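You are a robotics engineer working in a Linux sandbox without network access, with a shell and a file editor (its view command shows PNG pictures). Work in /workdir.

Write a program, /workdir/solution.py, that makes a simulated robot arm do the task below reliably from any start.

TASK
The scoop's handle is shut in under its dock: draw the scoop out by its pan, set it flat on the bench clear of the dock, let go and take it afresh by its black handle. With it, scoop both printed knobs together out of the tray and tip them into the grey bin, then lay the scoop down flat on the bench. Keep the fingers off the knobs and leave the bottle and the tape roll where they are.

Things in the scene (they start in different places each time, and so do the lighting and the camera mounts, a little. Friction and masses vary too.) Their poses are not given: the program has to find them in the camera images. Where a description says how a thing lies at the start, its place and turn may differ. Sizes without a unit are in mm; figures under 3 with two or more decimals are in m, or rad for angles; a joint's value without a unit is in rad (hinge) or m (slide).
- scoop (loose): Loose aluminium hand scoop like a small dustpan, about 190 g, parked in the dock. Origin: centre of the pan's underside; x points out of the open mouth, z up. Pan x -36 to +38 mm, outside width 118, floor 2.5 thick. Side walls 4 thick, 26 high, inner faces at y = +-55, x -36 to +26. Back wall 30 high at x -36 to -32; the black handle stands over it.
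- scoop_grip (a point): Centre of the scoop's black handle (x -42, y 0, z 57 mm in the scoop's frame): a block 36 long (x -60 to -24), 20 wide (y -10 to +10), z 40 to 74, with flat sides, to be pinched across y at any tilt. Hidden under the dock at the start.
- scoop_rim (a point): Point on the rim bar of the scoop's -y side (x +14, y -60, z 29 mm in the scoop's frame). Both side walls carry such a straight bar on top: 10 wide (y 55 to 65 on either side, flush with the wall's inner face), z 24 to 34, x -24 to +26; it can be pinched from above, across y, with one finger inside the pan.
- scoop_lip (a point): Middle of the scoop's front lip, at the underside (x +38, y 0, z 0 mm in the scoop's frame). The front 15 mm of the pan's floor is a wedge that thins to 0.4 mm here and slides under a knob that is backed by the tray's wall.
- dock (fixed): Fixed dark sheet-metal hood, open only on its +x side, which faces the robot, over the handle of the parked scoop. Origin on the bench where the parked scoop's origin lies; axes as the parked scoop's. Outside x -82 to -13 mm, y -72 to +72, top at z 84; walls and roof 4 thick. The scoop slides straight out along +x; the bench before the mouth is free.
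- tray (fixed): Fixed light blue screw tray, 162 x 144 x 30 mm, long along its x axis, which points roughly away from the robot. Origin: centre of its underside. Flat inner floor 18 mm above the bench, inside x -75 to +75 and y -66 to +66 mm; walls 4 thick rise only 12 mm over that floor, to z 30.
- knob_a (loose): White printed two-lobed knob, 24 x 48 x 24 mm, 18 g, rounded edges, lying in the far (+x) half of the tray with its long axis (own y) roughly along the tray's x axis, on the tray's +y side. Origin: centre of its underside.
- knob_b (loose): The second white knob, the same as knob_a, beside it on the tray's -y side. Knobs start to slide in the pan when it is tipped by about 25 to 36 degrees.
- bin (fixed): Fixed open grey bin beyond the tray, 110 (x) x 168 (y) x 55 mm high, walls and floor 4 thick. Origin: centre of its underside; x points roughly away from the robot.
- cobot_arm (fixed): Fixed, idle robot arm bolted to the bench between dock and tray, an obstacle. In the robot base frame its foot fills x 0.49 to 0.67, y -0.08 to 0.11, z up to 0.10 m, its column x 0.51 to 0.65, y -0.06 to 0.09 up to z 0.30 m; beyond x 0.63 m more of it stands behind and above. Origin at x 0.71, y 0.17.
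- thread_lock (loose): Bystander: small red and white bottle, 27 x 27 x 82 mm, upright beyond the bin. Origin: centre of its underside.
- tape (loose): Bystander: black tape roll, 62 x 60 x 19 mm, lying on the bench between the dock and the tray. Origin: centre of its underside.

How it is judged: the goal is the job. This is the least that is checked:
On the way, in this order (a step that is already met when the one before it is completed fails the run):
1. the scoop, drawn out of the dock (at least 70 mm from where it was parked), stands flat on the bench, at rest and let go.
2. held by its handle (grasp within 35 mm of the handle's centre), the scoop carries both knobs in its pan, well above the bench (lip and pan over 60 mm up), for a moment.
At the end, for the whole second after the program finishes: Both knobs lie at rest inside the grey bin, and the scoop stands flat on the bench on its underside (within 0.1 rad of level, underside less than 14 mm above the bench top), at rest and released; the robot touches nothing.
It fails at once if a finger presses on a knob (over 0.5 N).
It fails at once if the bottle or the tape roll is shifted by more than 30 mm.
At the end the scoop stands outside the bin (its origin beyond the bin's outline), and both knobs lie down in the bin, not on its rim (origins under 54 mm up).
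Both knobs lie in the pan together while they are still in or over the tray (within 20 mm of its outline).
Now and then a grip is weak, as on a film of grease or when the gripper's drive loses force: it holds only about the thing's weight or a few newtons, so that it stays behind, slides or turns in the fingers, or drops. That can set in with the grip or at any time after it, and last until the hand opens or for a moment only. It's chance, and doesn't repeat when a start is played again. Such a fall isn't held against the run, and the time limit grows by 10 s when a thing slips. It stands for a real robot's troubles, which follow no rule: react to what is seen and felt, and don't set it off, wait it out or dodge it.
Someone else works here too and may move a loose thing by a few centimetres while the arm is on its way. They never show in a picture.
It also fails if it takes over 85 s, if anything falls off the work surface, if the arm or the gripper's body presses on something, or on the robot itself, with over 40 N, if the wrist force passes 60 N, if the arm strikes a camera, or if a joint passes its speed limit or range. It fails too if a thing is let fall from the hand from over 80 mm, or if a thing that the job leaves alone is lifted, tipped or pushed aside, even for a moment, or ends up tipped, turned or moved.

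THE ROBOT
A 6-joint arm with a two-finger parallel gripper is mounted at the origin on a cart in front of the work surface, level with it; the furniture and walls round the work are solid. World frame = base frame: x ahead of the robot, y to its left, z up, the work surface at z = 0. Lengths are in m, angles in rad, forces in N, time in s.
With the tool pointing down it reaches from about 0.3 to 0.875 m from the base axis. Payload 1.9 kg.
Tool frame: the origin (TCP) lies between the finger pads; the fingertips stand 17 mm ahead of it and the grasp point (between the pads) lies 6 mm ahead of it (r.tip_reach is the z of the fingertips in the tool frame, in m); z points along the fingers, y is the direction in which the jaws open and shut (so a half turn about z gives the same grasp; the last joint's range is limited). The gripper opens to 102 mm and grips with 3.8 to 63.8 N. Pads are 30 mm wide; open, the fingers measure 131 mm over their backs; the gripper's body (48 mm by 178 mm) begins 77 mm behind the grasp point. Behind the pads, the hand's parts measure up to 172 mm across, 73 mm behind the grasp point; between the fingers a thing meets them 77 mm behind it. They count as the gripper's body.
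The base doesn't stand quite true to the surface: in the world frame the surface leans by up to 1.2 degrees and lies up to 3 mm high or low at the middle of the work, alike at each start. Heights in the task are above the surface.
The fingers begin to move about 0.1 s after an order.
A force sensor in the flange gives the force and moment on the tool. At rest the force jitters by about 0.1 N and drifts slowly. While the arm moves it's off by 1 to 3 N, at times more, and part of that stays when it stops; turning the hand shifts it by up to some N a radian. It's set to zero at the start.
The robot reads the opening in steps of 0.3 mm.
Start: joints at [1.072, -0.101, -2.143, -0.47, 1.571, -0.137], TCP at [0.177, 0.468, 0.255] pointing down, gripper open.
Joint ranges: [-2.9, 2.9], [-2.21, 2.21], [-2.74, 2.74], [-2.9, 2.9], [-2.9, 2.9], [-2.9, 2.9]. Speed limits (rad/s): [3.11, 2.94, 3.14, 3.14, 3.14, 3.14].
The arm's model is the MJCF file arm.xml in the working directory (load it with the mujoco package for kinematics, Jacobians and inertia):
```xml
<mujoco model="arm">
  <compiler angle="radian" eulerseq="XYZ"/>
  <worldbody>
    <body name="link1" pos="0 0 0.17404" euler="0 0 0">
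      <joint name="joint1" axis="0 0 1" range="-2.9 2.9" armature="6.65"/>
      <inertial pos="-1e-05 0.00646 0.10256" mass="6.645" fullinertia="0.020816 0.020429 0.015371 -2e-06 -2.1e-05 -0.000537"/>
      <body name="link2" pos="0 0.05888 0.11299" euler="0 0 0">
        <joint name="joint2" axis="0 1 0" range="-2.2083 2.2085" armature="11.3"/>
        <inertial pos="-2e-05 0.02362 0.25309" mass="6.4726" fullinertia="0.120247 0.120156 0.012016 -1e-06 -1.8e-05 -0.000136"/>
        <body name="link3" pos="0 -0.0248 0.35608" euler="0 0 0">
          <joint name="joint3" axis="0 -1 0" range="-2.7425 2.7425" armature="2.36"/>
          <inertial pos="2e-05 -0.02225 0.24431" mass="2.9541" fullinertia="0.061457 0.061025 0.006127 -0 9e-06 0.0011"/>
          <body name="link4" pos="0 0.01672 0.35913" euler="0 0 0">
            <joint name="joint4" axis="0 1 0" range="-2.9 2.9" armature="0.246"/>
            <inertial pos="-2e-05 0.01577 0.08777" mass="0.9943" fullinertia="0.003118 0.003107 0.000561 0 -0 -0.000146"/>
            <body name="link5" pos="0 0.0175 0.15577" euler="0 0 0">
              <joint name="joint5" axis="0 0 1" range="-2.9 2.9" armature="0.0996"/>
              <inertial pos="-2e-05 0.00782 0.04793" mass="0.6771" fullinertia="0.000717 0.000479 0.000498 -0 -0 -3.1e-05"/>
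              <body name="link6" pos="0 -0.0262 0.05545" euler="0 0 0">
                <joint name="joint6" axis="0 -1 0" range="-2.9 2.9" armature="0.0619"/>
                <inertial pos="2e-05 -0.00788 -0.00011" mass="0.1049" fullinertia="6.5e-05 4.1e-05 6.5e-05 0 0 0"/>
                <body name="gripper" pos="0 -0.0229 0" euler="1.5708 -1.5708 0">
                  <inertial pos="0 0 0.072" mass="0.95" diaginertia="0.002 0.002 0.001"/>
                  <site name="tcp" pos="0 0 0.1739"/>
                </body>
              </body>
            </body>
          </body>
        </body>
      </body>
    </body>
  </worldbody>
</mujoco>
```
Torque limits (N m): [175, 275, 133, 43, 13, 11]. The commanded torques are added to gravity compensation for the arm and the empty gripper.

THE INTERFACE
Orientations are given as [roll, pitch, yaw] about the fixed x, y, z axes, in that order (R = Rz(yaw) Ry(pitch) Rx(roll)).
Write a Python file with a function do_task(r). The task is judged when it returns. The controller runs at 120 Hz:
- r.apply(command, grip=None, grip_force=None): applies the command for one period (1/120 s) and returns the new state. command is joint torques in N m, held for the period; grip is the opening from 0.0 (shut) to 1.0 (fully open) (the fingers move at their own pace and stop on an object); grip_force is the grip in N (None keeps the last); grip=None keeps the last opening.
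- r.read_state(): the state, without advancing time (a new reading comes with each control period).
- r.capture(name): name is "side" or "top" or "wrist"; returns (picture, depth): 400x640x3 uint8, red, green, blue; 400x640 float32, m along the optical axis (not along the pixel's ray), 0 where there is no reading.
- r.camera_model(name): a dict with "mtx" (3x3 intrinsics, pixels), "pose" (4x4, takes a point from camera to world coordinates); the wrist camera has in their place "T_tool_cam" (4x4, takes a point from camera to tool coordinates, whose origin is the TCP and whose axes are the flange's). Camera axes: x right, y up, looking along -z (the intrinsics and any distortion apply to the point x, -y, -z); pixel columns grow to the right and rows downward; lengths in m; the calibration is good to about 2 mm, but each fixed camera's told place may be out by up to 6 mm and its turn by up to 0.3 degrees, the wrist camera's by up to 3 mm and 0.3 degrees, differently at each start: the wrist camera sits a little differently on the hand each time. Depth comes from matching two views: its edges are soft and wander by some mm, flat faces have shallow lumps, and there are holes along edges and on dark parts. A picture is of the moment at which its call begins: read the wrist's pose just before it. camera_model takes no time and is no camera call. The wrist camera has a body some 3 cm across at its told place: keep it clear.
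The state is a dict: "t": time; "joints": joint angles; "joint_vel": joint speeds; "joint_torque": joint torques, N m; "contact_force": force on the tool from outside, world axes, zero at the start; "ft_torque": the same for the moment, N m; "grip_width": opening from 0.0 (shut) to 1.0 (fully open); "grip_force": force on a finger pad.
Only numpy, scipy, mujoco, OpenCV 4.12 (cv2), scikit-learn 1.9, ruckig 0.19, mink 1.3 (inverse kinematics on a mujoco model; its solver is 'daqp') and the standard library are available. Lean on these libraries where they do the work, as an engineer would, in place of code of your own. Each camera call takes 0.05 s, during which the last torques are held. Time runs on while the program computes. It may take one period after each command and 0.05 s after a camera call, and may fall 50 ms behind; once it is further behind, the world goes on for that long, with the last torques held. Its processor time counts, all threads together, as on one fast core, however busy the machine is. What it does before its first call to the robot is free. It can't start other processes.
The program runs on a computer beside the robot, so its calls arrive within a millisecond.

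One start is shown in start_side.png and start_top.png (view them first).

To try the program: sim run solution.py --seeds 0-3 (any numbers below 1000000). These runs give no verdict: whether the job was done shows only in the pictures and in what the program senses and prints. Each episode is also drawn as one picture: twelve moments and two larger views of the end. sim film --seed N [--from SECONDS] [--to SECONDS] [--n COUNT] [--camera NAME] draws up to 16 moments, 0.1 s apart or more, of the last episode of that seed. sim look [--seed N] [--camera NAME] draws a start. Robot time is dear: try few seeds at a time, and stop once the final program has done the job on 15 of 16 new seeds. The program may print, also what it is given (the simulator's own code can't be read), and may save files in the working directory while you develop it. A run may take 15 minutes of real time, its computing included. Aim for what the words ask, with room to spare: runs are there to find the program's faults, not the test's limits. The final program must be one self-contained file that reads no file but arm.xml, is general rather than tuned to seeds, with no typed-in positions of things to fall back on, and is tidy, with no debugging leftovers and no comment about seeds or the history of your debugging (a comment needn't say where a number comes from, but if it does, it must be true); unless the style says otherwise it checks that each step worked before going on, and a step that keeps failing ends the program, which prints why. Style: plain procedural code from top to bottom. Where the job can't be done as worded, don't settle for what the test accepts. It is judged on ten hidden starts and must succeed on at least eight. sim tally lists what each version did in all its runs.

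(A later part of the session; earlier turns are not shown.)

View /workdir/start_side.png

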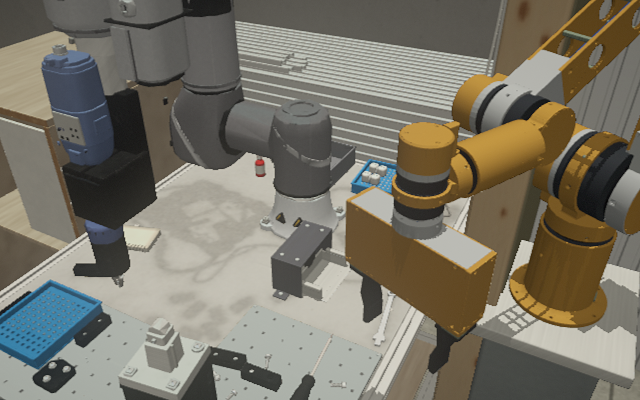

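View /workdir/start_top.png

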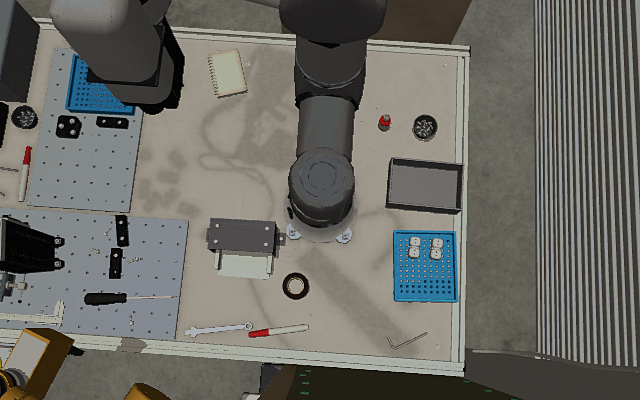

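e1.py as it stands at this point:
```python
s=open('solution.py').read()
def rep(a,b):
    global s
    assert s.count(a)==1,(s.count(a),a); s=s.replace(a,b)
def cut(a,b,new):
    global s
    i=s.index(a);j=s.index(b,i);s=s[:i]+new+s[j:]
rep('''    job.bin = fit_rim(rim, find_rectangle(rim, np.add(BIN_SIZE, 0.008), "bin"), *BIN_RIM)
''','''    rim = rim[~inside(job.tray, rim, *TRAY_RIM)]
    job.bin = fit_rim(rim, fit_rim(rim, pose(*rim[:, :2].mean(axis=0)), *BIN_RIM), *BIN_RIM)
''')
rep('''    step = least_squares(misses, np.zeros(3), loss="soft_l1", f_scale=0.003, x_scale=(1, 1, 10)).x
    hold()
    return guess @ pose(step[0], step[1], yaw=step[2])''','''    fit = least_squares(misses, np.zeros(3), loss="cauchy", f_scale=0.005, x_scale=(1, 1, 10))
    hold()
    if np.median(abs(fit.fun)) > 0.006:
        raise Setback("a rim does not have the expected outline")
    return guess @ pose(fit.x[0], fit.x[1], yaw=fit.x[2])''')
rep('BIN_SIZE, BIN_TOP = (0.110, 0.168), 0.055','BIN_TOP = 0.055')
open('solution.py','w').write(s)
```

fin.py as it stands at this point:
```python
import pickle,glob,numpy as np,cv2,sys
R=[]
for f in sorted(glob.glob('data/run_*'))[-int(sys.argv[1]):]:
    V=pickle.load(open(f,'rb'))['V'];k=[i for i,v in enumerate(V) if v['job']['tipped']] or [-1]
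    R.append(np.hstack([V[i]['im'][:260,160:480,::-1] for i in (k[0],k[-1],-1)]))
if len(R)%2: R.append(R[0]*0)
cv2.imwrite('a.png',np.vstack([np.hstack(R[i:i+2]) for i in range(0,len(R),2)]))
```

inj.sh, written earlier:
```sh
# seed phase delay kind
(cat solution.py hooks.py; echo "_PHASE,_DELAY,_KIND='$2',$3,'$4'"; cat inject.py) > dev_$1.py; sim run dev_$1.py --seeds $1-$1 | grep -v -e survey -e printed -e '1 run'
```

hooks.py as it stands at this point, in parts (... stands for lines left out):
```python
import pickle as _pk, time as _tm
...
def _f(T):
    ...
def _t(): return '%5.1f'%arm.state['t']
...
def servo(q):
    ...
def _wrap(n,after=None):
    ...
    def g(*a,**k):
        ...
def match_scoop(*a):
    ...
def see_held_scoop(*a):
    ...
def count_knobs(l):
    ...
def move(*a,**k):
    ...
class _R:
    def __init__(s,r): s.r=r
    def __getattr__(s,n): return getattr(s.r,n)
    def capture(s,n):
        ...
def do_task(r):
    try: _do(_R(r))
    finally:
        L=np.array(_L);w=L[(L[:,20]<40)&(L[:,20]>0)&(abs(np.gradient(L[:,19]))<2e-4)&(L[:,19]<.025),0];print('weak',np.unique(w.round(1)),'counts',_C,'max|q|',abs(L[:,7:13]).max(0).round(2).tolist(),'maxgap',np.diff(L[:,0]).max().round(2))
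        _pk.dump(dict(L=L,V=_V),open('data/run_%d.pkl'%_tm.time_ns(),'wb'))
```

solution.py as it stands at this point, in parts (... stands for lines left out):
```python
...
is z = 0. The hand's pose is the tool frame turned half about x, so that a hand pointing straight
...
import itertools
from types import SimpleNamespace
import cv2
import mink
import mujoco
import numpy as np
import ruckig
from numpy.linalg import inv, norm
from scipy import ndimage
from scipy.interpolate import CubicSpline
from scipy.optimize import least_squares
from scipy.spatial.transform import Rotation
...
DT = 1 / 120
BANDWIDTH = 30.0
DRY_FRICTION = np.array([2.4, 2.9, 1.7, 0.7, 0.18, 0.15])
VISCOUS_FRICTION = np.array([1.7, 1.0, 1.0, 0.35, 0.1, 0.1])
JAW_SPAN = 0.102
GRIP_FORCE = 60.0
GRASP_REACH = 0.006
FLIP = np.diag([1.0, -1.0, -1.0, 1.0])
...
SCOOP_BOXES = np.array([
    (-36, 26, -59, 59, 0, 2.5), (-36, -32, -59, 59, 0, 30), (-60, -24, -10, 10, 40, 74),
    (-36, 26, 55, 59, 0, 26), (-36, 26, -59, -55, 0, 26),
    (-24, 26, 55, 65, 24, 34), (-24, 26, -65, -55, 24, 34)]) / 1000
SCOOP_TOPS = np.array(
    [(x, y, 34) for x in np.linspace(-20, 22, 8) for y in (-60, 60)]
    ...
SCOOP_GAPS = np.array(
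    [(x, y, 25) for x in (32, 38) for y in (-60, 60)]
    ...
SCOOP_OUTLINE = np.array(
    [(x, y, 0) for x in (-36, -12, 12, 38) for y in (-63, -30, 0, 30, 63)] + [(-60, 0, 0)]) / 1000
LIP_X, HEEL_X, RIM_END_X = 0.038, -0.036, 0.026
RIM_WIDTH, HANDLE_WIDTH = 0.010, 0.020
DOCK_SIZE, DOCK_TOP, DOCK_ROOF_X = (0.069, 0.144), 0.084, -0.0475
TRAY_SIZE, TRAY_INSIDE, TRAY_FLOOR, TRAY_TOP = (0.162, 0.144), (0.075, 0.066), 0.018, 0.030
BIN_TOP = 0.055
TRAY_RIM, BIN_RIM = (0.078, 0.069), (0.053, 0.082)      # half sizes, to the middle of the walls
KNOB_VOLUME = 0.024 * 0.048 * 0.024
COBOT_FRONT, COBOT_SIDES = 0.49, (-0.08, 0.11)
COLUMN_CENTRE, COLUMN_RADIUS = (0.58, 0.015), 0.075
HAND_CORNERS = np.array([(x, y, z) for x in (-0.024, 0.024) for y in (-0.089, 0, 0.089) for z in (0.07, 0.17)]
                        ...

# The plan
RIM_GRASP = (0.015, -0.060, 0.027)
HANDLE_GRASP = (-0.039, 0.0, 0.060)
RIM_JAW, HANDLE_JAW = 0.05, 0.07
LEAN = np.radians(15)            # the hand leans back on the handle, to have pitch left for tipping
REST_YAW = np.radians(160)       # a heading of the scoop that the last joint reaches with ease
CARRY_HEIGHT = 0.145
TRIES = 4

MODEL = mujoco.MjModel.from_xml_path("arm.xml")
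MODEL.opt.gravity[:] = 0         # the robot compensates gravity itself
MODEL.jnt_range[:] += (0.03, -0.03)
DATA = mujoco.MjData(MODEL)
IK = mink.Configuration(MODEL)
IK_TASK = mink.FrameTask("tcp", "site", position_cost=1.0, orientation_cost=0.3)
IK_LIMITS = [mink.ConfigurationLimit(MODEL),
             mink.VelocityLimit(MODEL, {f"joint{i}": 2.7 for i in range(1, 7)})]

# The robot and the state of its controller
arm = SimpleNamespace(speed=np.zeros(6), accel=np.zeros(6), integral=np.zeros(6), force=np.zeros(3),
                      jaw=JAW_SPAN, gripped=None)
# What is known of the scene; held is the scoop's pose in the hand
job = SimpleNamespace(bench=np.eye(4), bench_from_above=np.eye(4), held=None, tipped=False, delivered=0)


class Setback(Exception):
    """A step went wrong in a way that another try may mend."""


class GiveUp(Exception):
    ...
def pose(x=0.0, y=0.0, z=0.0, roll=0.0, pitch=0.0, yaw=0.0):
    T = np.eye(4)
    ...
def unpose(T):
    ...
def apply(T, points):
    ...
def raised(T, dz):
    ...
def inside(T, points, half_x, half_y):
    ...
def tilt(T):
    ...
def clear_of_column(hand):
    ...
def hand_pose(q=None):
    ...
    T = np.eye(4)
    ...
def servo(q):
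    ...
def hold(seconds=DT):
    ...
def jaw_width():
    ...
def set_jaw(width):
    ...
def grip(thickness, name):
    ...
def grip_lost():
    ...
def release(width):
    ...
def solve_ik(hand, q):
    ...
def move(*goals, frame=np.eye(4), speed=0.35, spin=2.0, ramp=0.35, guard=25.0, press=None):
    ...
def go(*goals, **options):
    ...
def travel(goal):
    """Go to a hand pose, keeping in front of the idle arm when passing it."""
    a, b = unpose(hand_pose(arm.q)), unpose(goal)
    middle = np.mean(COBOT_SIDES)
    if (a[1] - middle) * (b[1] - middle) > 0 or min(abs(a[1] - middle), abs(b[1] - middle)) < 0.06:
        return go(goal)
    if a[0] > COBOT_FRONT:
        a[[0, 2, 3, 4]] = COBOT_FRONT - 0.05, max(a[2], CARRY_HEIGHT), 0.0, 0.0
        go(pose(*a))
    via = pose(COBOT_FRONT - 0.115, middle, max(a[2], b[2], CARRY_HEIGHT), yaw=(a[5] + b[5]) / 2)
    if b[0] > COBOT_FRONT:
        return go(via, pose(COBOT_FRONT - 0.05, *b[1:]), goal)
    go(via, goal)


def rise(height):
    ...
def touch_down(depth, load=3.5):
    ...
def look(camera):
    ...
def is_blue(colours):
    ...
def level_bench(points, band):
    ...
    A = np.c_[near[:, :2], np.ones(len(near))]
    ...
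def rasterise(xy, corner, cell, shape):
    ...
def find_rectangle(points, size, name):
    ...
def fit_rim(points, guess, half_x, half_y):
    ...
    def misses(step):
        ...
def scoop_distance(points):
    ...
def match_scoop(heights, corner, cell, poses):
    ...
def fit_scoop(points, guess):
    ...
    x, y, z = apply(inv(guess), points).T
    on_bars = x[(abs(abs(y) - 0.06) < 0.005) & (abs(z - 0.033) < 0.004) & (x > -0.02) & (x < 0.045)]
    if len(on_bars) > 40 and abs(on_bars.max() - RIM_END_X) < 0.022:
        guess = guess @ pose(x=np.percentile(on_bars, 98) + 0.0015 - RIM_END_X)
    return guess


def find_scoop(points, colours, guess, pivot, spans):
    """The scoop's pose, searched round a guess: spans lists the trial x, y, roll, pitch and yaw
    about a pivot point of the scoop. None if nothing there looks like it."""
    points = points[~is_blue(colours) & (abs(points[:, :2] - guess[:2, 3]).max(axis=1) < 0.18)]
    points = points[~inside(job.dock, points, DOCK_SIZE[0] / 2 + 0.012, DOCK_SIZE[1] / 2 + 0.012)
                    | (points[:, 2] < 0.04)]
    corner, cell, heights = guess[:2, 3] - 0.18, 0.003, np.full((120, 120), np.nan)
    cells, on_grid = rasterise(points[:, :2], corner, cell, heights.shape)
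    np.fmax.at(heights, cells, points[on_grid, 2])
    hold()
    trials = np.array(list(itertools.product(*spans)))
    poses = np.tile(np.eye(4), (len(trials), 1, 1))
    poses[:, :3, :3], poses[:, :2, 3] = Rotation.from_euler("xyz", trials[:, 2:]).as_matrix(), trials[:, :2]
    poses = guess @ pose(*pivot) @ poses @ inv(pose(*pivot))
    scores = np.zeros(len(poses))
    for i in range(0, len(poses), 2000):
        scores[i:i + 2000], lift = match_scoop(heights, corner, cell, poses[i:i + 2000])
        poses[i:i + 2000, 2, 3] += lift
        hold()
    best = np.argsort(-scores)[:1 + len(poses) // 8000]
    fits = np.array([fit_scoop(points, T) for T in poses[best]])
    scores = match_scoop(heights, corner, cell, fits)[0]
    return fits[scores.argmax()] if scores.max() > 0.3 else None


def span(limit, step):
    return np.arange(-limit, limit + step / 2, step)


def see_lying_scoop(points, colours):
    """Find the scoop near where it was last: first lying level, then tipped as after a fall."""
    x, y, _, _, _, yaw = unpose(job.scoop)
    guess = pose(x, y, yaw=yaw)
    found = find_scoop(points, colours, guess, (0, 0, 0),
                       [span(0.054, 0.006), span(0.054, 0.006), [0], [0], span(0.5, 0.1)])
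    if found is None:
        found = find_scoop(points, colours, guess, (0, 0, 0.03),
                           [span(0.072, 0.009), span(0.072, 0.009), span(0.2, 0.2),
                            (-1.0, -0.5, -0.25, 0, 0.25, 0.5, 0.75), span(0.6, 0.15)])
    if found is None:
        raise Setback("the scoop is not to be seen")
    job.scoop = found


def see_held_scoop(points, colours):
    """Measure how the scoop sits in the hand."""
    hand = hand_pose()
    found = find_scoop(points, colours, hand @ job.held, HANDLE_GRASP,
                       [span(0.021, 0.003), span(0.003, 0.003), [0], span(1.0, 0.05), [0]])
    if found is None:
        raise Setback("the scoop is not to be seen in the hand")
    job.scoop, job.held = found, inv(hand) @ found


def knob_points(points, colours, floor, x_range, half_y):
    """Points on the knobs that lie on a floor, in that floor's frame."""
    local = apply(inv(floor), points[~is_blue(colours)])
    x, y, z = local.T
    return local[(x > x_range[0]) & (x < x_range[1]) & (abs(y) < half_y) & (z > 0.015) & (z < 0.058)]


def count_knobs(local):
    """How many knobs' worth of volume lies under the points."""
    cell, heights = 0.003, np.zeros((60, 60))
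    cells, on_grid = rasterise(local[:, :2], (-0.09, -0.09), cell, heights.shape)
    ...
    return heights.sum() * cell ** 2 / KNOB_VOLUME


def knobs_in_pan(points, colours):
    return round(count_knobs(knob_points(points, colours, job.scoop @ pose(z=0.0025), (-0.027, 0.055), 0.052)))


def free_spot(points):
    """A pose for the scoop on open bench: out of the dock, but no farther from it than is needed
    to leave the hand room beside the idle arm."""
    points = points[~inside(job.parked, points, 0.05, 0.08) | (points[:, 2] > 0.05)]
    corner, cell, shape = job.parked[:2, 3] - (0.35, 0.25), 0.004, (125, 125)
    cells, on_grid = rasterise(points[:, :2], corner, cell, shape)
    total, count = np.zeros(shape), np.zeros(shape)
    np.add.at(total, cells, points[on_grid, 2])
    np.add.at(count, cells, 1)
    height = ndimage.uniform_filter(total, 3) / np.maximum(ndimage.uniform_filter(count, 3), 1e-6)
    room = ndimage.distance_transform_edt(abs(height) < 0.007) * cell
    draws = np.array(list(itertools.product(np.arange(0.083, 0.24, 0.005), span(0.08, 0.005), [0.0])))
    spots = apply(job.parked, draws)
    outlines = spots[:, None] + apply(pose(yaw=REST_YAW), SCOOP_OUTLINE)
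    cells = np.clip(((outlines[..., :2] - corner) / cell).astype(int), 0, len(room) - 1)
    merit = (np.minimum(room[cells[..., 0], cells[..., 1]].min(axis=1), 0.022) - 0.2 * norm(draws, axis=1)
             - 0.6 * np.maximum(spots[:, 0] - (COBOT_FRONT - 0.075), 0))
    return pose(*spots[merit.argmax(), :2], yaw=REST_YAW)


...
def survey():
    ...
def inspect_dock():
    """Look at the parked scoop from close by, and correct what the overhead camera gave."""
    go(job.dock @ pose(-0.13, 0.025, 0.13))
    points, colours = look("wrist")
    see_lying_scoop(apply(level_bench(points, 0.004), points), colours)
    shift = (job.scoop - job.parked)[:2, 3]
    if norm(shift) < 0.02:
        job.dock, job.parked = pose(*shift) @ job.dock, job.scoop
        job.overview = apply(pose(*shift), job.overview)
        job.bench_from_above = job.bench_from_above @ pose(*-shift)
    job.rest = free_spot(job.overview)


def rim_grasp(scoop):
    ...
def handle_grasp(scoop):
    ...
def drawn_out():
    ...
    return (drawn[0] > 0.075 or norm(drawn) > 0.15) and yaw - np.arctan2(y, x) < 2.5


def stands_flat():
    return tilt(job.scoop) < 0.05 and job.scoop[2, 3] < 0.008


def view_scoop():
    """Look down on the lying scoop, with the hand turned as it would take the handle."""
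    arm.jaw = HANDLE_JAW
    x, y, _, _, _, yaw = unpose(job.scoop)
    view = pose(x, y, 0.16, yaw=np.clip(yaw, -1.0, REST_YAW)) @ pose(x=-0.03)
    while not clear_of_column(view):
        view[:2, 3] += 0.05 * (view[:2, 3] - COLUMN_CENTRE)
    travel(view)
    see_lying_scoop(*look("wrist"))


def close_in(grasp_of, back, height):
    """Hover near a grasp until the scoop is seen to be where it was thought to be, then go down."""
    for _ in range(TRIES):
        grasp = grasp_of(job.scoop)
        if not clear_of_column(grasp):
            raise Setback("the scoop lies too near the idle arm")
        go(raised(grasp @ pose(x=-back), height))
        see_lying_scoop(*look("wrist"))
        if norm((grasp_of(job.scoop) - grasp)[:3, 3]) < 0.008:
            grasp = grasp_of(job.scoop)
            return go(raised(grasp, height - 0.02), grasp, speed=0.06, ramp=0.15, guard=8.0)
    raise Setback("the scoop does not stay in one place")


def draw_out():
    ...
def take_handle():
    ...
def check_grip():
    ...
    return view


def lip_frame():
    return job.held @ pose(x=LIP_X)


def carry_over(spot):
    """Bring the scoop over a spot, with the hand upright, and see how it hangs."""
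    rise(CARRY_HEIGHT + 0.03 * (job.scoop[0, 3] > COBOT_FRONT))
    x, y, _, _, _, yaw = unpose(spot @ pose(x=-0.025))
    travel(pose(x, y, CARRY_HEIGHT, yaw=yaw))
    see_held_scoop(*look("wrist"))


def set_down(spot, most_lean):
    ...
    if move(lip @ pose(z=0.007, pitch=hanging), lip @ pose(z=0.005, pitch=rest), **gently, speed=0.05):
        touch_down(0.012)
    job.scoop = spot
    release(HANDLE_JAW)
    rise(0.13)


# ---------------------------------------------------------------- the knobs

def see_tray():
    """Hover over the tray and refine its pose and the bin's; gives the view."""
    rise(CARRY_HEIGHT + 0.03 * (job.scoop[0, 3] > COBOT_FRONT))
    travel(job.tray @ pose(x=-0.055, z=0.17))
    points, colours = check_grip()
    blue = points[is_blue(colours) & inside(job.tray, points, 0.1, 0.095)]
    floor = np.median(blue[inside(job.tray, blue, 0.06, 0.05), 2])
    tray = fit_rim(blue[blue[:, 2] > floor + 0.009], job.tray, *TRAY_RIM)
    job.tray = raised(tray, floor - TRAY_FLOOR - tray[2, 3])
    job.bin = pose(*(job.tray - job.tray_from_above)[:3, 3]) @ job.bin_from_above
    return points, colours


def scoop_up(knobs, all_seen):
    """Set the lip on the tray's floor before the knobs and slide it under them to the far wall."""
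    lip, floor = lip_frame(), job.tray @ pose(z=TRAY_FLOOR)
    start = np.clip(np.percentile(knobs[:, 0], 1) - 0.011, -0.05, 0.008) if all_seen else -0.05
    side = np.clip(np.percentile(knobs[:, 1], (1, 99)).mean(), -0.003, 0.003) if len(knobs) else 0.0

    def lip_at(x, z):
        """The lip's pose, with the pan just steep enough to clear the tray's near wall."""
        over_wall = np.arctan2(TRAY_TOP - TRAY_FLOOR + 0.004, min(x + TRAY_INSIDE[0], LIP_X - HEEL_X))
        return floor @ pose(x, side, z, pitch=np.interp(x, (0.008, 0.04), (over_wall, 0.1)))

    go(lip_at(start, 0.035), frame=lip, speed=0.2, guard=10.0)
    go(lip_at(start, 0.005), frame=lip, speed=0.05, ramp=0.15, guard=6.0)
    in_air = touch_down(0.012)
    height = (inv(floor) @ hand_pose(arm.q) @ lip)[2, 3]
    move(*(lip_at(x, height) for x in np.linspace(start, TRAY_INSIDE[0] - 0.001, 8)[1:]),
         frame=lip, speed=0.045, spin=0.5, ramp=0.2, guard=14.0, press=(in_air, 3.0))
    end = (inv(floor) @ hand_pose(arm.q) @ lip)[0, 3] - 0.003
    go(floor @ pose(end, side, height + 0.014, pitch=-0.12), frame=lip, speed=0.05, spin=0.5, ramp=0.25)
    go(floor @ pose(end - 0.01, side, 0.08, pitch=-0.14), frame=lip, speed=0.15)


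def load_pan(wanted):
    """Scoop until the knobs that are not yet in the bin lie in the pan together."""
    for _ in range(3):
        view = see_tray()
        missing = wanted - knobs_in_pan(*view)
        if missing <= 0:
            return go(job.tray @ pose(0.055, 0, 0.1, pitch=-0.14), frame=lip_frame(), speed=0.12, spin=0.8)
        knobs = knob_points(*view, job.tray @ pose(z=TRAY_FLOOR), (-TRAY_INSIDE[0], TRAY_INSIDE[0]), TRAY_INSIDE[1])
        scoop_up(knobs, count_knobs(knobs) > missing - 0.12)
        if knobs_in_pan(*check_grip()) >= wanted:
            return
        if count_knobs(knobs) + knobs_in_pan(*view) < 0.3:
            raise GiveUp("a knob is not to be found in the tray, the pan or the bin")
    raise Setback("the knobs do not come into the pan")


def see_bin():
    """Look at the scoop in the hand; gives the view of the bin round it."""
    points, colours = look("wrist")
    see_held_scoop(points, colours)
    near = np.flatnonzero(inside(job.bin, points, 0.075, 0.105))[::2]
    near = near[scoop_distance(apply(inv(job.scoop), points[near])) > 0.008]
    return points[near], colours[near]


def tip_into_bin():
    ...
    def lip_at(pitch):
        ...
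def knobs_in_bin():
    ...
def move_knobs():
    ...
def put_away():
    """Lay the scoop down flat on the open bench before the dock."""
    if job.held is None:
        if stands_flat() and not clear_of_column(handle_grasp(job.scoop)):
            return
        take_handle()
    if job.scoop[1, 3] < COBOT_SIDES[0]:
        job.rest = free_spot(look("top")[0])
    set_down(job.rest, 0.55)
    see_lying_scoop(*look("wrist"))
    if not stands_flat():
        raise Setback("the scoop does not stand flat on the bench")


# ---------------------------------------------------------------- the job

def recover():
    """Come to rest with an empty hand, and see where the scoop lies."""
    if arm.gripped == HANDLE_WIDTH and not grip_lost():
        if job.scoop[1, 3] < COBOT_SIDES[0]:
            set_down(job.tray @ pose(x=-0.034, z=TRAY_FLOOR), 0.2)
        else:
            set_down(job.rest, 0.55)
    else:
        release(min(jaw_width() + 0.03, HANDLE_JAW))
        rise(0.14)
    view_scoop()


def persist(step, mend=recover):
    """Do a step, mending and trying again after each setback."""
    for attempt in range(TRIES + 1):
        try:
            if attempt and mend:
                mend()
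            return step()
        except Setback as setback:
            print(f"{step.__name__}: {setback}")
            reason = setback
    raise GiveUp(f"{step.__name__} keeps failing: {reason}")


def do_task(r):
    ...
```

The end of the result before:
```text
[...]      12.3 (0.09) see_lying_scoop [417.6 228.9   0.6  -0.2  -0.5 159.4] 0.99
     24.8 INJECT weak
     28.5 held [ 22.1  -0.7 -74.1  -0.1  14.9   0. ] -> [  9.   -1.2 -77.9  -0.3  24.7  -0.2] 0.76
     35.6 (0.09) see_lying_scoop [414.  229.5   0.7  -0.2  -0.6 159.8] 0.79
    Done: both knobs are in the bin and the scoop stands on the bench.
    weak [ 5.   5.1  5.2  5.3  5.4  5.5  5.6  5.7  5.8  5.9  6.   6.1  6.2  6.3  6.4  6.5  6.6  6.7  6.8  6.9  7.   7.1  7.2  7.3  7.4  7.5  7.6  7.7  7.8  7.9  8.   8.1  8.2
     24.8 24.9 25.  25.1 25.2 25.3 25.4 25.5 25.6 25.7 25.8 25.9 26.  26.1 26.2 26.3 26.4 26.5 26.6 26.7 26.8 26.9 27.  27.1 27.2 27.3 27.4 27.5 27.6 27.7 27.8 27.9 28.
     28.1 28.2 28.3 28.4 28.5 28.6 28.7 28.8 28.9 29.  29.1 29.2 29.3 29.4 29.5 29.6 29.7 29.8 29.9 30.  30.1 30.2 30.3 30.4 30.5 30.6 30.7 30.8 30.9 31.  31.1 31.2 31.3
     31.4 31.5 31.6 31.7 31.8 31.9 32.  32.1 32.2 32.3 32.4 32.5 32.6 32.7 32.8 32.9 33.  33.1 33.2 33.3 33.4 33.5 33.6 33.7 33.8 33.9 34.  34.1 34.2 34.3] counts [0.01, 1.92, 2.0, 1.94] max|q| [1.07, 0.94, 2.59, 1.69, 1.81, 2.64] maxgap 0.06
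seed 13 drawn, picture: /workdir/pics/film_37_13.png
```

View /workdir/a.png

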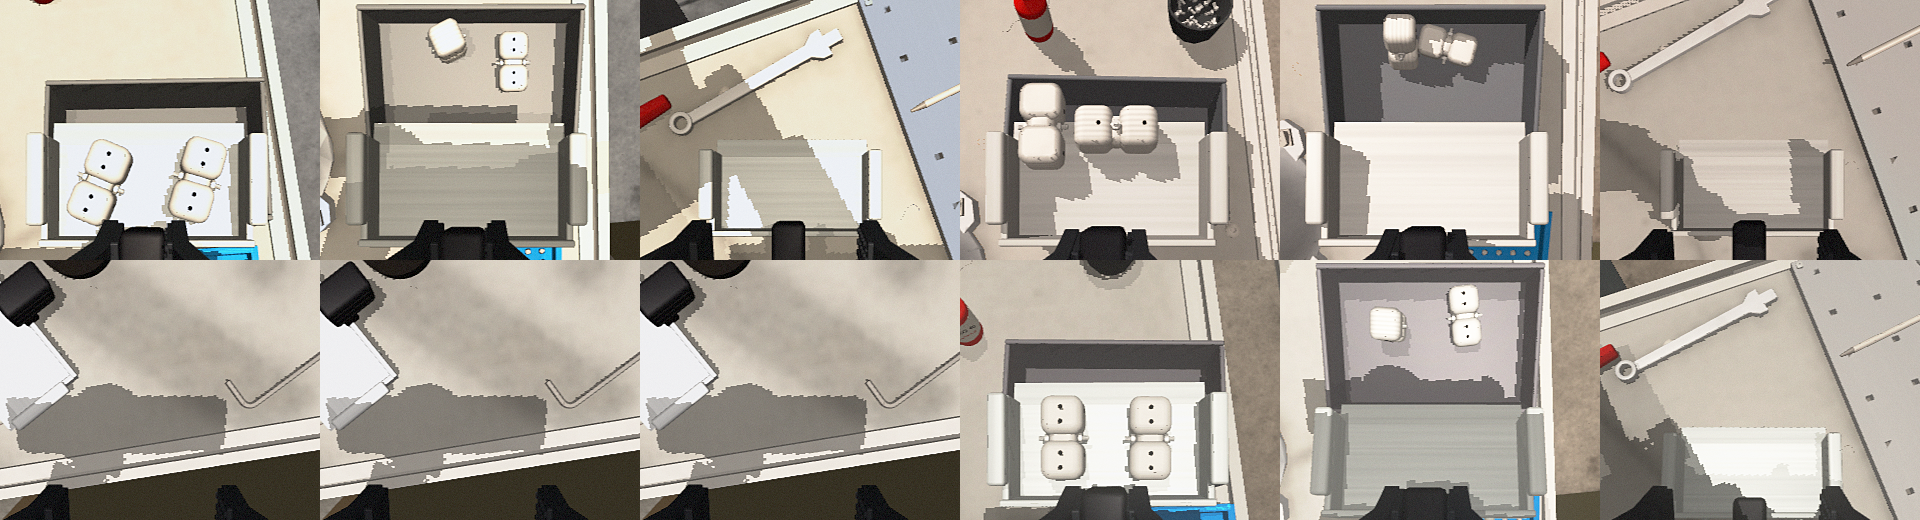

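```bash
cd /workdir; sim film --seed 12 --from 15.8 --to 18.3 --n 12 --camera wrist;  sim film --seed 11 --from 20.3 --to 41 --n 16 --camera wrist
```

View /workdir/pics/film_36_12.png

```text
picture: /workdir/pics/part_1_12.png
picture: /workdir/pics/part_2_11.png
```

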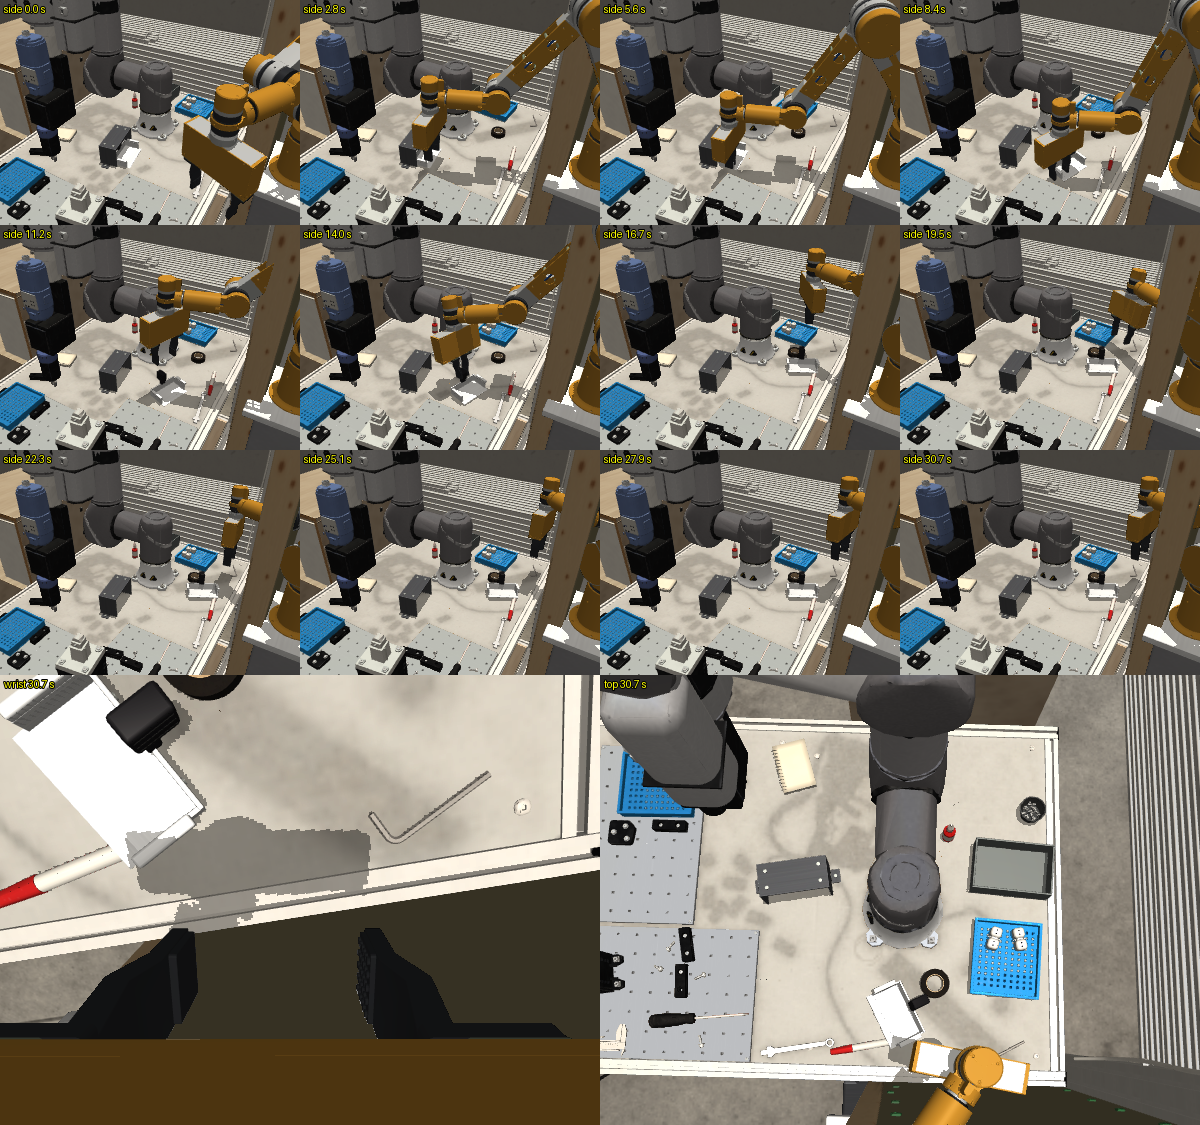

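View /workdir/pics/part_2_11.png

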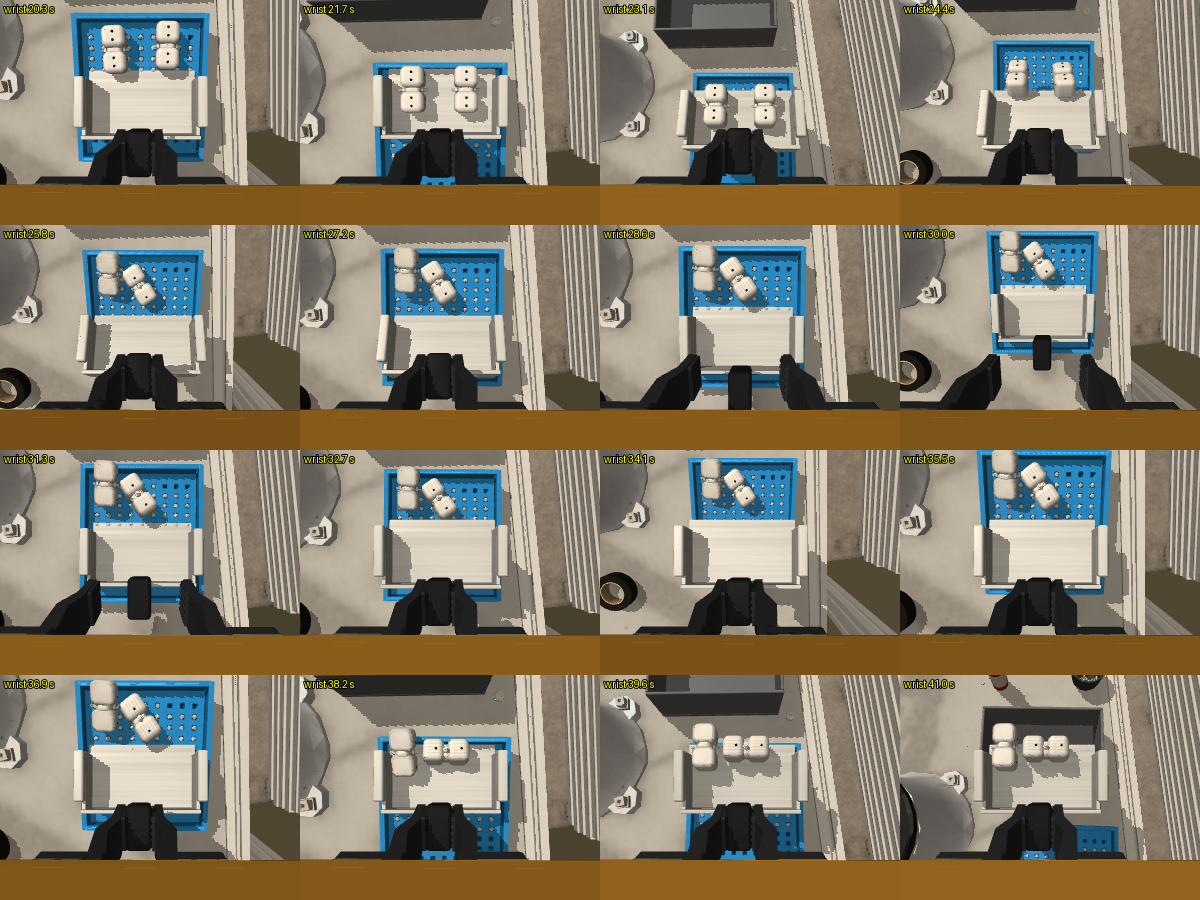

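```bash
cd /workdir; cat ed.py - > e1.py <<'E'
rep('CARRY_HEIGHT = 0.145','CARRY_HEIGHT = 0.14')
rep('COBOT_FRONT - 0.05, max(a[2], CARRY_HEIGHT), 0.0, 0.0','COBOT_FRONT - 0.05, CARRY_HEIGHT + 0.015, 0.0, 0.0')
rep('middle, max(a[2], b[2], CARRY_HEIGHT), yaw','middle, CARRY_HEIGHT, yaw')
cut('def find_scoop','def knob_points','''def find_scoop(points, colours, guess, pivot, spans):
    """The score and pose of the best match for the scoop round a guess.

    spans lists the trial x, y, roll, pitch and yaw about a pivot point of the scoop.
    """
    points = points[~is_blue(colours) & (abs(points[:, :2] - guess[:2, 3]).max(axis=1) < 0.24)]
    points = points[~inside(job.dock, points, DOCK_SIZE[0] / 2 + 0.012, DOCK_SIZE[1] / 2 + 0.012)
                    | (points[:, 2] < 0.04)]
    corner, cell, heights = guess[:2, 3] - 0.24, 0.003, np.full((160, 160), np.nan)
    cells, on_grid = rasterise(points[:, :2], corner, cell, heights.shape)
    np.fmax.at(heights, cells, points[on_grid, 2])
    trials = np.stack(np.meshgrid(*spans), axis=-1).reshape(-1, 5)
    poses, scores = np.tile(np.eye(4), (len(trials), 1, 1)), np.zeros(len(trials))
    for i in range(0, len(trials), 500):
        hold()
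        some = slice(i, i + 500)
        poses[some, :2, 3] = trials[some, :2]
        poses[some, :3, :3] = Rotation.from_euler("xyz", trials[some, 2:]).as_matrix()
        poses[some] = guess @ pose(*pivot) @ poses[some] @ inv(pose(*pivot))
        scores[some], lift = match_scoop(heights, corner, cell, poses[some])
        poses[some, 2, 3] += lift
    scores[poses[:, 2, 3] < -0.008] = -1
    fits = np.array([fit_scoop(points, T) for T in poses[np.argsort(-scores)[:1 + len(poses) // 8000]]])
    scores = match_scoop(heights, corner, cell, fits)[0]
    return scores.max(), fits[scores.argmax()]


def span(limit, step):
    return np.arange(-limit, limit + step / 2, step)


def see_lying_scoop(points, colours, far=False):
    """Find the scoop near where it was last, lying level or, failing that, tipped as after a fall."""
    x, y, _, roll, pitch, yaw = unpose(job.scoop)
    docked = norm((job.scoop - job.parked)[:2, 3]) < 0.06
    shift, turn = (span(0.152, 0.008), span(1.32, 0.12)) if far else (span(0.054, 0.006), span(0.5, 0.1))
    score, found = find_scoop(points, colours, pose(x, y, yaw=yaw), (0, 0, 0), [shift, shift, [0], [0], turn])
    if score < (0.25 if docked else 0.75):
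        if score > 0.4:
            x, y, _, _, _, yaw = unpose(found)
        shift, pitches = span(0.063, 0.009), (-1.0, -0.5, -0.25, 0, 0.25, 0.5, 0.75, pitch)
        tipped = find_scoop(points, colours, pose(x, y, yaw=yaw), (0, 0, 0.03),
                            [shift, shift, (-0.22, 0, 0.22), pitches, span(0.6, 0.15)])
        score, found = max((score, found), tipped, key=lambda match: match[0])
        if score < 0.5:
            raise Setback("the scoop is not to be seen")
    job.scoop = found


def see_held_scoop(points, colours):
    """Measure how the scoop sits in the hand."""
    hand = hand_pose()
    score, found = find_scoop(points, colours, hand @ job.held, HANDLE_GRASP,
                              [span(0.021, 0.003), span(0.003, 0.003), [0], span(1.0, 0.05), [0]])
    if score < 0.45:
        raise Setback("the scoop is not to be seen in the hand")
    job.scoop, job.held = found, inv(hand) @ found


''')
rep('    x, y, _, roll, pitch, yaw = unpose(job.scoop)\n    docked','    x, y, _, _, pitch, yaw = unpose(job.scoop)\n    docked')
cut('def free_spot','    draws = ','''def mean_heights(points, corner, cell, shape):
    """A smoothed height map of the points, less the parked scoop; NaN where there are none."""
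    points = points[~inside(job.parked, points, 0.05, 0.08) | (points[:, 2] > 0.05)]
    cells, on_grid = rasterise(points[:, :2], corner, cell, shape)
    total, count = np.zeros(shape), np.zeros(shape)
    np.add.at(total, cells, points[on_grid, 2])
    np.add.at(count, cells, 1)
    total, count = ndimage.uniform_filter(total, 3), ndimage.uniform_filter(count, 3)
    hold()
    return total / np.where(count > 0.5, count, np.nan)


def free_spot():
    """A pose for the scoop on open bench: out of the dock, but no farther from it than is needed
    to leave the hand room beside the idle arm."""
    corner, cell, shape = job.parked[:2, 3] - (0.35, 0.25), 0.004, (125, 125)
    coarse, fine = (mean_heights(points, corner, cell, shape) for points in (job.overview, job.close_view))
    blocked = np.where(np.isnan(fine), abs(coarse) > 0.008, (abs(fine) > 0.003) | (coarse > 0.013))
    room = ndimage.distance_transform_edt(~blocked) * cell
''')
rep('''    see_lying_scoop(apply(level_bench(points, 0.004), points), colours)
''','''    job.close_view = apply(level_bench(points, 0.004), points)
    see_lying_scoop(job.close_view, colours)
''')
rep('job.rest = free_spot(job.overview)','job.rest = free_spot()')
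rep('''        job.rest = free_spot(look("top")[0])''','''        job.overview = look("top")[0]
        job.rest = free_spot()''')
cut('def view_scoop','def close_in','''def view_scoop(far=False):
    """Look down on the lying scoop: with the hand turned as it would take the handle or, if it may
    have fallen far, from higher up with the picture's long side across the bench."""
    arm.jaw = JAW_SPAN if far else HANDLE_JAW
    x, y, _, _, _, yaw = unpose(job.scoop)
    if far:
        view = pose(max(x - 0.03, 0.36), y, 0.2)
    else:
        view = pose(x, y, 0.16, yaw=np.clip(yaw, -1.0, REST_YAW)) @ pose(x=-0.03)
    while not clear_of_column(view):
        view[:2, 3] += 0.05 * (view[:2, 3] - COLUMN_CENTRE)
    travel(view)
    see_lying_scoop(*look("wrist"), far)


''')
cut('def carry_over','# ---------------------------------------------------------------- the knobs','''def rise_clear():
    """Lift the held scoop clear of the things round it."""
    rise(CARRY_HEIGHT + 0.04 * (job.scoop[0, 3] > COBOT_FRONT))


def set_down(spot, most_lean):
    """Bring the lip down to a spot, level the pan about it as far as the hand may lean, and let go."""
    lip = spot @ pose(x=LIP_X)

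    def flattest():
        return max(unpose(job.held)[4] - most_lean, 0.0)

    rise_clear()
    hover = lip @ pose(pitch=flattest()) @ inv(lip_frame())
    hover[2, 3] = CARRY_HEIGHT + 0.04 * (spot[1, 3] < COBOT_SIDES[0])
    travel(hover)
    see_held_scoop(*look("wrist"))
    hanging = max(unpose(job.scoop)[4], flattest())
    gently = dict(frame=lip_frame(), spin=0.8, ramp=0.2, guard=8.0)
    if (move(lip @ pose(z=0.035, pitch=hanging), **gently, speed=0.12)
            and move(lip @ pose(z=0.007, pitch=hanging), lip @ pose(z=0.005, pitch=flattest()), **gently, speed=0.05)):
        touch_down(0.012)
    job.scoop = spot
    release(HANDLE_JAW)
    rise(0.13)


''')
rep('''    rise(CARRY_HEIGHT + 0.03 * (job.scoop[0, 3] > COBOT_FRONT))
    travel(job.tray''','''    rise_clear()
    travel(job.tray''')
cut('def load_pan','def see_bin','''def load_pan(wanted):
    """Scoop until the knobs that are not yet in the bin lie in the pan together."""
    if knobs_in_pan(*check_grip()) >= wanted:
        return rise(0.16)
    for _ in range(3):
        view = see_tray()
        missing = wanted - knobs_in_pan(*view)
        knobs = knob_points(*view, raised(job.tray, TRAY_FLOOR), (-TRAY_INSIDE[0], TRAY_INSIDE[0]), TRAY_INSIDE[1])
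        in_sight = count_knobs(knobs)
        scoop_up(knobs, len(knobs) > 0 and in_sight > missing - 0.15)
        in_pan = knobs_in_pan(*check_grip())
        if in_pan >= wanted:
            return
        if in_sight < 0.3 and in_pan == wanted - missing:
            raise GiveUp("a knob is not to be found in the tray, the pan or the bin")
    raise Setback("the knobs do not come into the pan")


''')
rep('-0.003, 0.003) if len','-0.004, 0.004) if len')
cut('def recover','def persist','''def recover():
    """Come to rest with an empty hand, and see where the scoop lies."""
    if arm.gripped == HANDLE_WIDTH and not grip_lost():
        if job.scoop[1, 3] > COBOT_SIDES[0]:
            set_down(job.rest, 0.55)
        else:
            view = look("wrist")
            see_held_scoop(*view)
            if knobs_in_pan(*view) + job.delivered >= 2:
                set_down(job.tray @ pose(x=0.015, z=TRAY_FLOOR), 0.35)
            else:
                set_down(job.tray @ pose(x=-0.034, z=TRAY_FLOOR), 0.2)
        return view_scoop()
    fell = arm.gripped == HANDLE_WIDTH or job.missing
    release(min(jaw_width() + 0.03, HANDLE_JAW))
    rise(0.14)
    job.missing = True
    view_scoop(far=fell)
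    job.missing = False


''')
rep('held=None, tipped=False, delivered=0)','held=None, missing=False,\n                      tipped=False, delivered=0)')
open('solution.py','w').write(s)
E
python3 e1.py; sed -i "s/np.unique(w.round(1))/[(a[0].round(1).item(),a[-1].round(1).item()) for a in np.split(w,np.flatnonzero(np.diff(w)>.3)+1) if len(a)]/" hooks.py
bash inj.sh 11 scoop_up 3.0 weak; bash inj.sh 12 see_tray 1.4 drop; bash inj.sh 14 scoop_up 3.2 drop;  bash inj.sh 15 set_down 2.3 drop; bash inj.sh 16 tip_into_bin 2.4 drop;  python3 fin.py 5
```

View /workdir/a.png

```text
seed 11: ran (43.87 s, 0.15 s of it while the program computed)
  peaks (forces smoothed over 0.04 s; joint_speed as a share of its limit): {'wrist_N': 5.63, 'joint_speed': 0.76}
      2.1 (0.08) see_lying_scoop [590.2 242.8   0.2  -0.    0.2 183.3] 0.58
      3.2 (0.13) see_lying_scoop [589.3 242.9   0.4   0.   -0.1 183.6] 0.48
     11.6 (0.08) see_lying_scoop [418.4 221.8  -0.1  -0.6  -0.  160. ] 0.99
     12.4 (0.08) see_lying_scoop [418.7 221.4  -0.6  -0.5  -0.2 160. ] 0.94
     20.7 INJECT weak
     23.8 held [ 22.2  -0.3 -74.   -0.2  15.1  -0.1] -> [ -1.   -0.7 -79.   -0.5  32.4  -0.4] 0.85
    move_knobs: the scoop shifted in the fingers
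     30.1 (0.08) see_lying_scoop [ 514.2 -206.4   15.8   -0.    -0.1   -4.8] 0.99
     31.0 (0.08) see_lying_scoop [ 514.  -206.2   15.2   -0.     0.    -4.9] 0.94
    Stopped: a knob is not to be found in the tray, the pan or the bin
    weak [(20.7, 28.2)] counts [0.01, 0.01, 2.07, 2.03, 0.0, 0.0, 0.13, 0.01] max|q| [1.07, 0.7, 2.64, 1.79, 1.79, 2.6] maxgap 0.06
seed 11 drawn, picture: /workdir/pics/film_38_11.png
seed 12: ran (44.61 s, 0.1 s of it while the program computed)
  peaks (forces smoothed over 0.04 s; joint_speed as a share of its limit): {'wrist_N': 5.69, 'joint_speed': 0.8}
      2.1 (0.08) see_lying_scoop [585.9 238.8   0.3   0.1   0.2 189.4] 0.54
      3.1 (0.08) see_lying_scoop [586.  238.4   0.3  -0.   -0.  189. ] 0.43
     11.5 (0.08) see_lying_scoop [412.1 215.5   0.3   0.2   0.  159.7] 0.99
     12.3 (0.08) see_lying_scoop [413.3 214.9   0.5   0.2   0.1 159.5] 0.97
     16.3 INJECT drop
    move_knobs: the scoop slipped out of the fingers
     19.0 (0.72) see_lying_scoop [388.3  22.1   0.6   0.   -0.   88.4] 0.98
     20.5 (0.08) see_lying_scoop [386.8  21.1   0.8  -0.    0.1  88.6] 0.97
     43.1 (0.08) see_lying_scoop [415.3 215.3   0.5   0.2  -0.  159.4] 0.96
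    Done: both knobs are in the bin and the scoop stands on the bench.
    weak [(16.4, 16.5)] counts [0.01, 0.01, 0.0, 2.11, 2.06, 1.71] max|q| [1.07, 0.98, 2.67, 1.79, 1.83, 2.61] maxgap 0.06
seed 12 drawn, picture: /workdir/pics/film_39_12.png
seed 14: ran (45.02 s, 0.15 s of it while the program computed)
  peaks (forces smoothed over 0.04 s; joint_speed as a share of its limit): {'wrist_N': 28.15, 'joint_speed': 0.72}
      1.9 (0.08) see_lying_scoop [487.2 223.    0.2  -0.1  -0.1 166.9] 0.58
      2.8 (0.08) see_lying_scoop [487.3 222.9   0.3  -0.    0.9 167.1] 0.47
     10.6 (0.08) see_lying_scoop [391.1 208.4   0.5   0.2  -0.7 159.8] 0.99
     11.4 (0.08) see_lying_scoop [391.6 208.4   0.    0.2  -0.4 159.3] 0.97
     19.7 INJECT drop
     21.8 guard stop None [67.3  2.4 34.6  0.2 -6.4 -0. ]
    move_knobs: the hand met something on its way
     22.0 held [ 21.1   0.5 -73.8   0.   15.2   0.1] -> [ 11.2   0.1 -75.6   0.    9.3  -0. ] 0.78
     27.6 (0.08) see_lying_scoop [ 456.4 -205.    18.8   -0.    -0.3    3.9] 0.92
     28.4 (0.08) see_lying_scoop [ 455.4 -204.9   18.4    0.1   -0.1    4. ] 0.91
     43.5 (0.13) see_lying_scoop [388.4 210.    0.    0.2  -0.3 160.2] 0.97
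    Done: both knobs are in the bin and the scoop stands on the bench.
    weak [(5.2, 7.2)] counts [0.02, 0.0, 2.18, 2.11, 1.9, 1.81] max|q| [1.07, 0.78, 2.64, 1.78, 1.86, 2.61] maxgap 0.06
seed 14 drawn, picture: /workdir/pics/film_40_14.png
seed 15: ran (45.77 s, 0.33 s of it while the program computed)
  peaks (forces smoothed over 0.04 s; joint_speed as a share of its limit): {'wrist_N': 5.33, 'joint_speed': 0.8}
      2.1 (0.14) see_lying_scoop [550.1 212.3   0.1   0.1   0.3 194.7] 0.56
      3.3 (0.08) see_lying_scoop [549.9 212.1   0.3   0.    0.3 195.5] 0.44
     11.3 (0.08) see_lying_scoop [414.5 220.   -0.1  -0.1   0.2 159.7] 0.96
     12.1 (0.08) see_lying_scoop [416.  219.4  -0.2   0.1   0.4 160.6] 0.97
     14.5 held [ 22.2  -0.1 -74.1  -0.   15.   -0. ] -> [ 22.6   3.1 -74.   -0.2  15.   -0.3] 0.94
     31.2 INJECT drop
    put_away: the scoop slipped out of the fingers
     34.9 (0.72) see_lying_scoop [417.9 220.1  -0.2   0.    0.1 151.1] 0.94
     37.0 (0.08) see_lying_scoop [417.  212.7  -0.2  -0.    0.3 150.7] 0.96
     39.3 held [ 22.2   0.  -74.2  -0.   15.   -0. ] -> [ 22.1   3.2 -74.3  -0.2  15.3  -0.6] 0.94
     44.3 (0.08) see_lying_scoop [415.6 223.3  -0.2  -0.    0.6 159.6] 0.94
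    Done: both knobs are in the bin and the scoop stands on the bench.
    weak [(5.6, 6.2)] counts [0.03, 0.02, 2.12, 2.05, 1.82] max|q| [1.07, 1.01, 2.63, 1.76, 1.79, 2.61] maxgap 0.08
seed 15 drawn, picture: /workdir/pics/film_41_15.png
seed 16: ran (44.51 s, 0.5 s of it while the program computed)
  peaks (forces smoothed over 0.04 s; joint_speed as a share of its limit): {'wrist_N': 4.48, 'joint_speed': 0.67}
      2.0 (0.08) see_lying_scoop [561.2 226.8   0.3   0.1   0.5 190. ] 0.52
      3.3 (0.08) see_lying_scoop [561.3 227.2   0.2  -0.    0.6 190.4] 0.43
     11.5 (0.18) see_lying_scoop [417.9 230.1   0.2  -0.4  -0.6 159.7] 0.99
     12.3 (0.08) see_lying_scoop [418.7 229.5  -0.4  -0.2  -0.4 159.9] 0.97
     26.1 INJECT drop
    move_knobs: the scoop slipped out of the fingers
     29.5 (0.77) see_lying_scoop [ 626.1 -214.6    8.3    0.2    7.4    5.2] 0.94
     30.4 (0.08) see_lying_scoop [ 626.5 -214.8    7.9    0.     7.2    4.5] 0.98
    Stopped: a knob is not to be found in the tray, the pan or the bin
    weak [(26.3, 26.3)] counts [0.06, 0.01, 1.99, 1.94, 0.0, 0.0, 0.03, 0.09, 0.01] max|q| [1.07, 0.84, 2.63, 1.81, 1.84, 2.59] maxgap 0.06
seed 16 drawn, picture: /workdir/pics/film_42_16.png
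```

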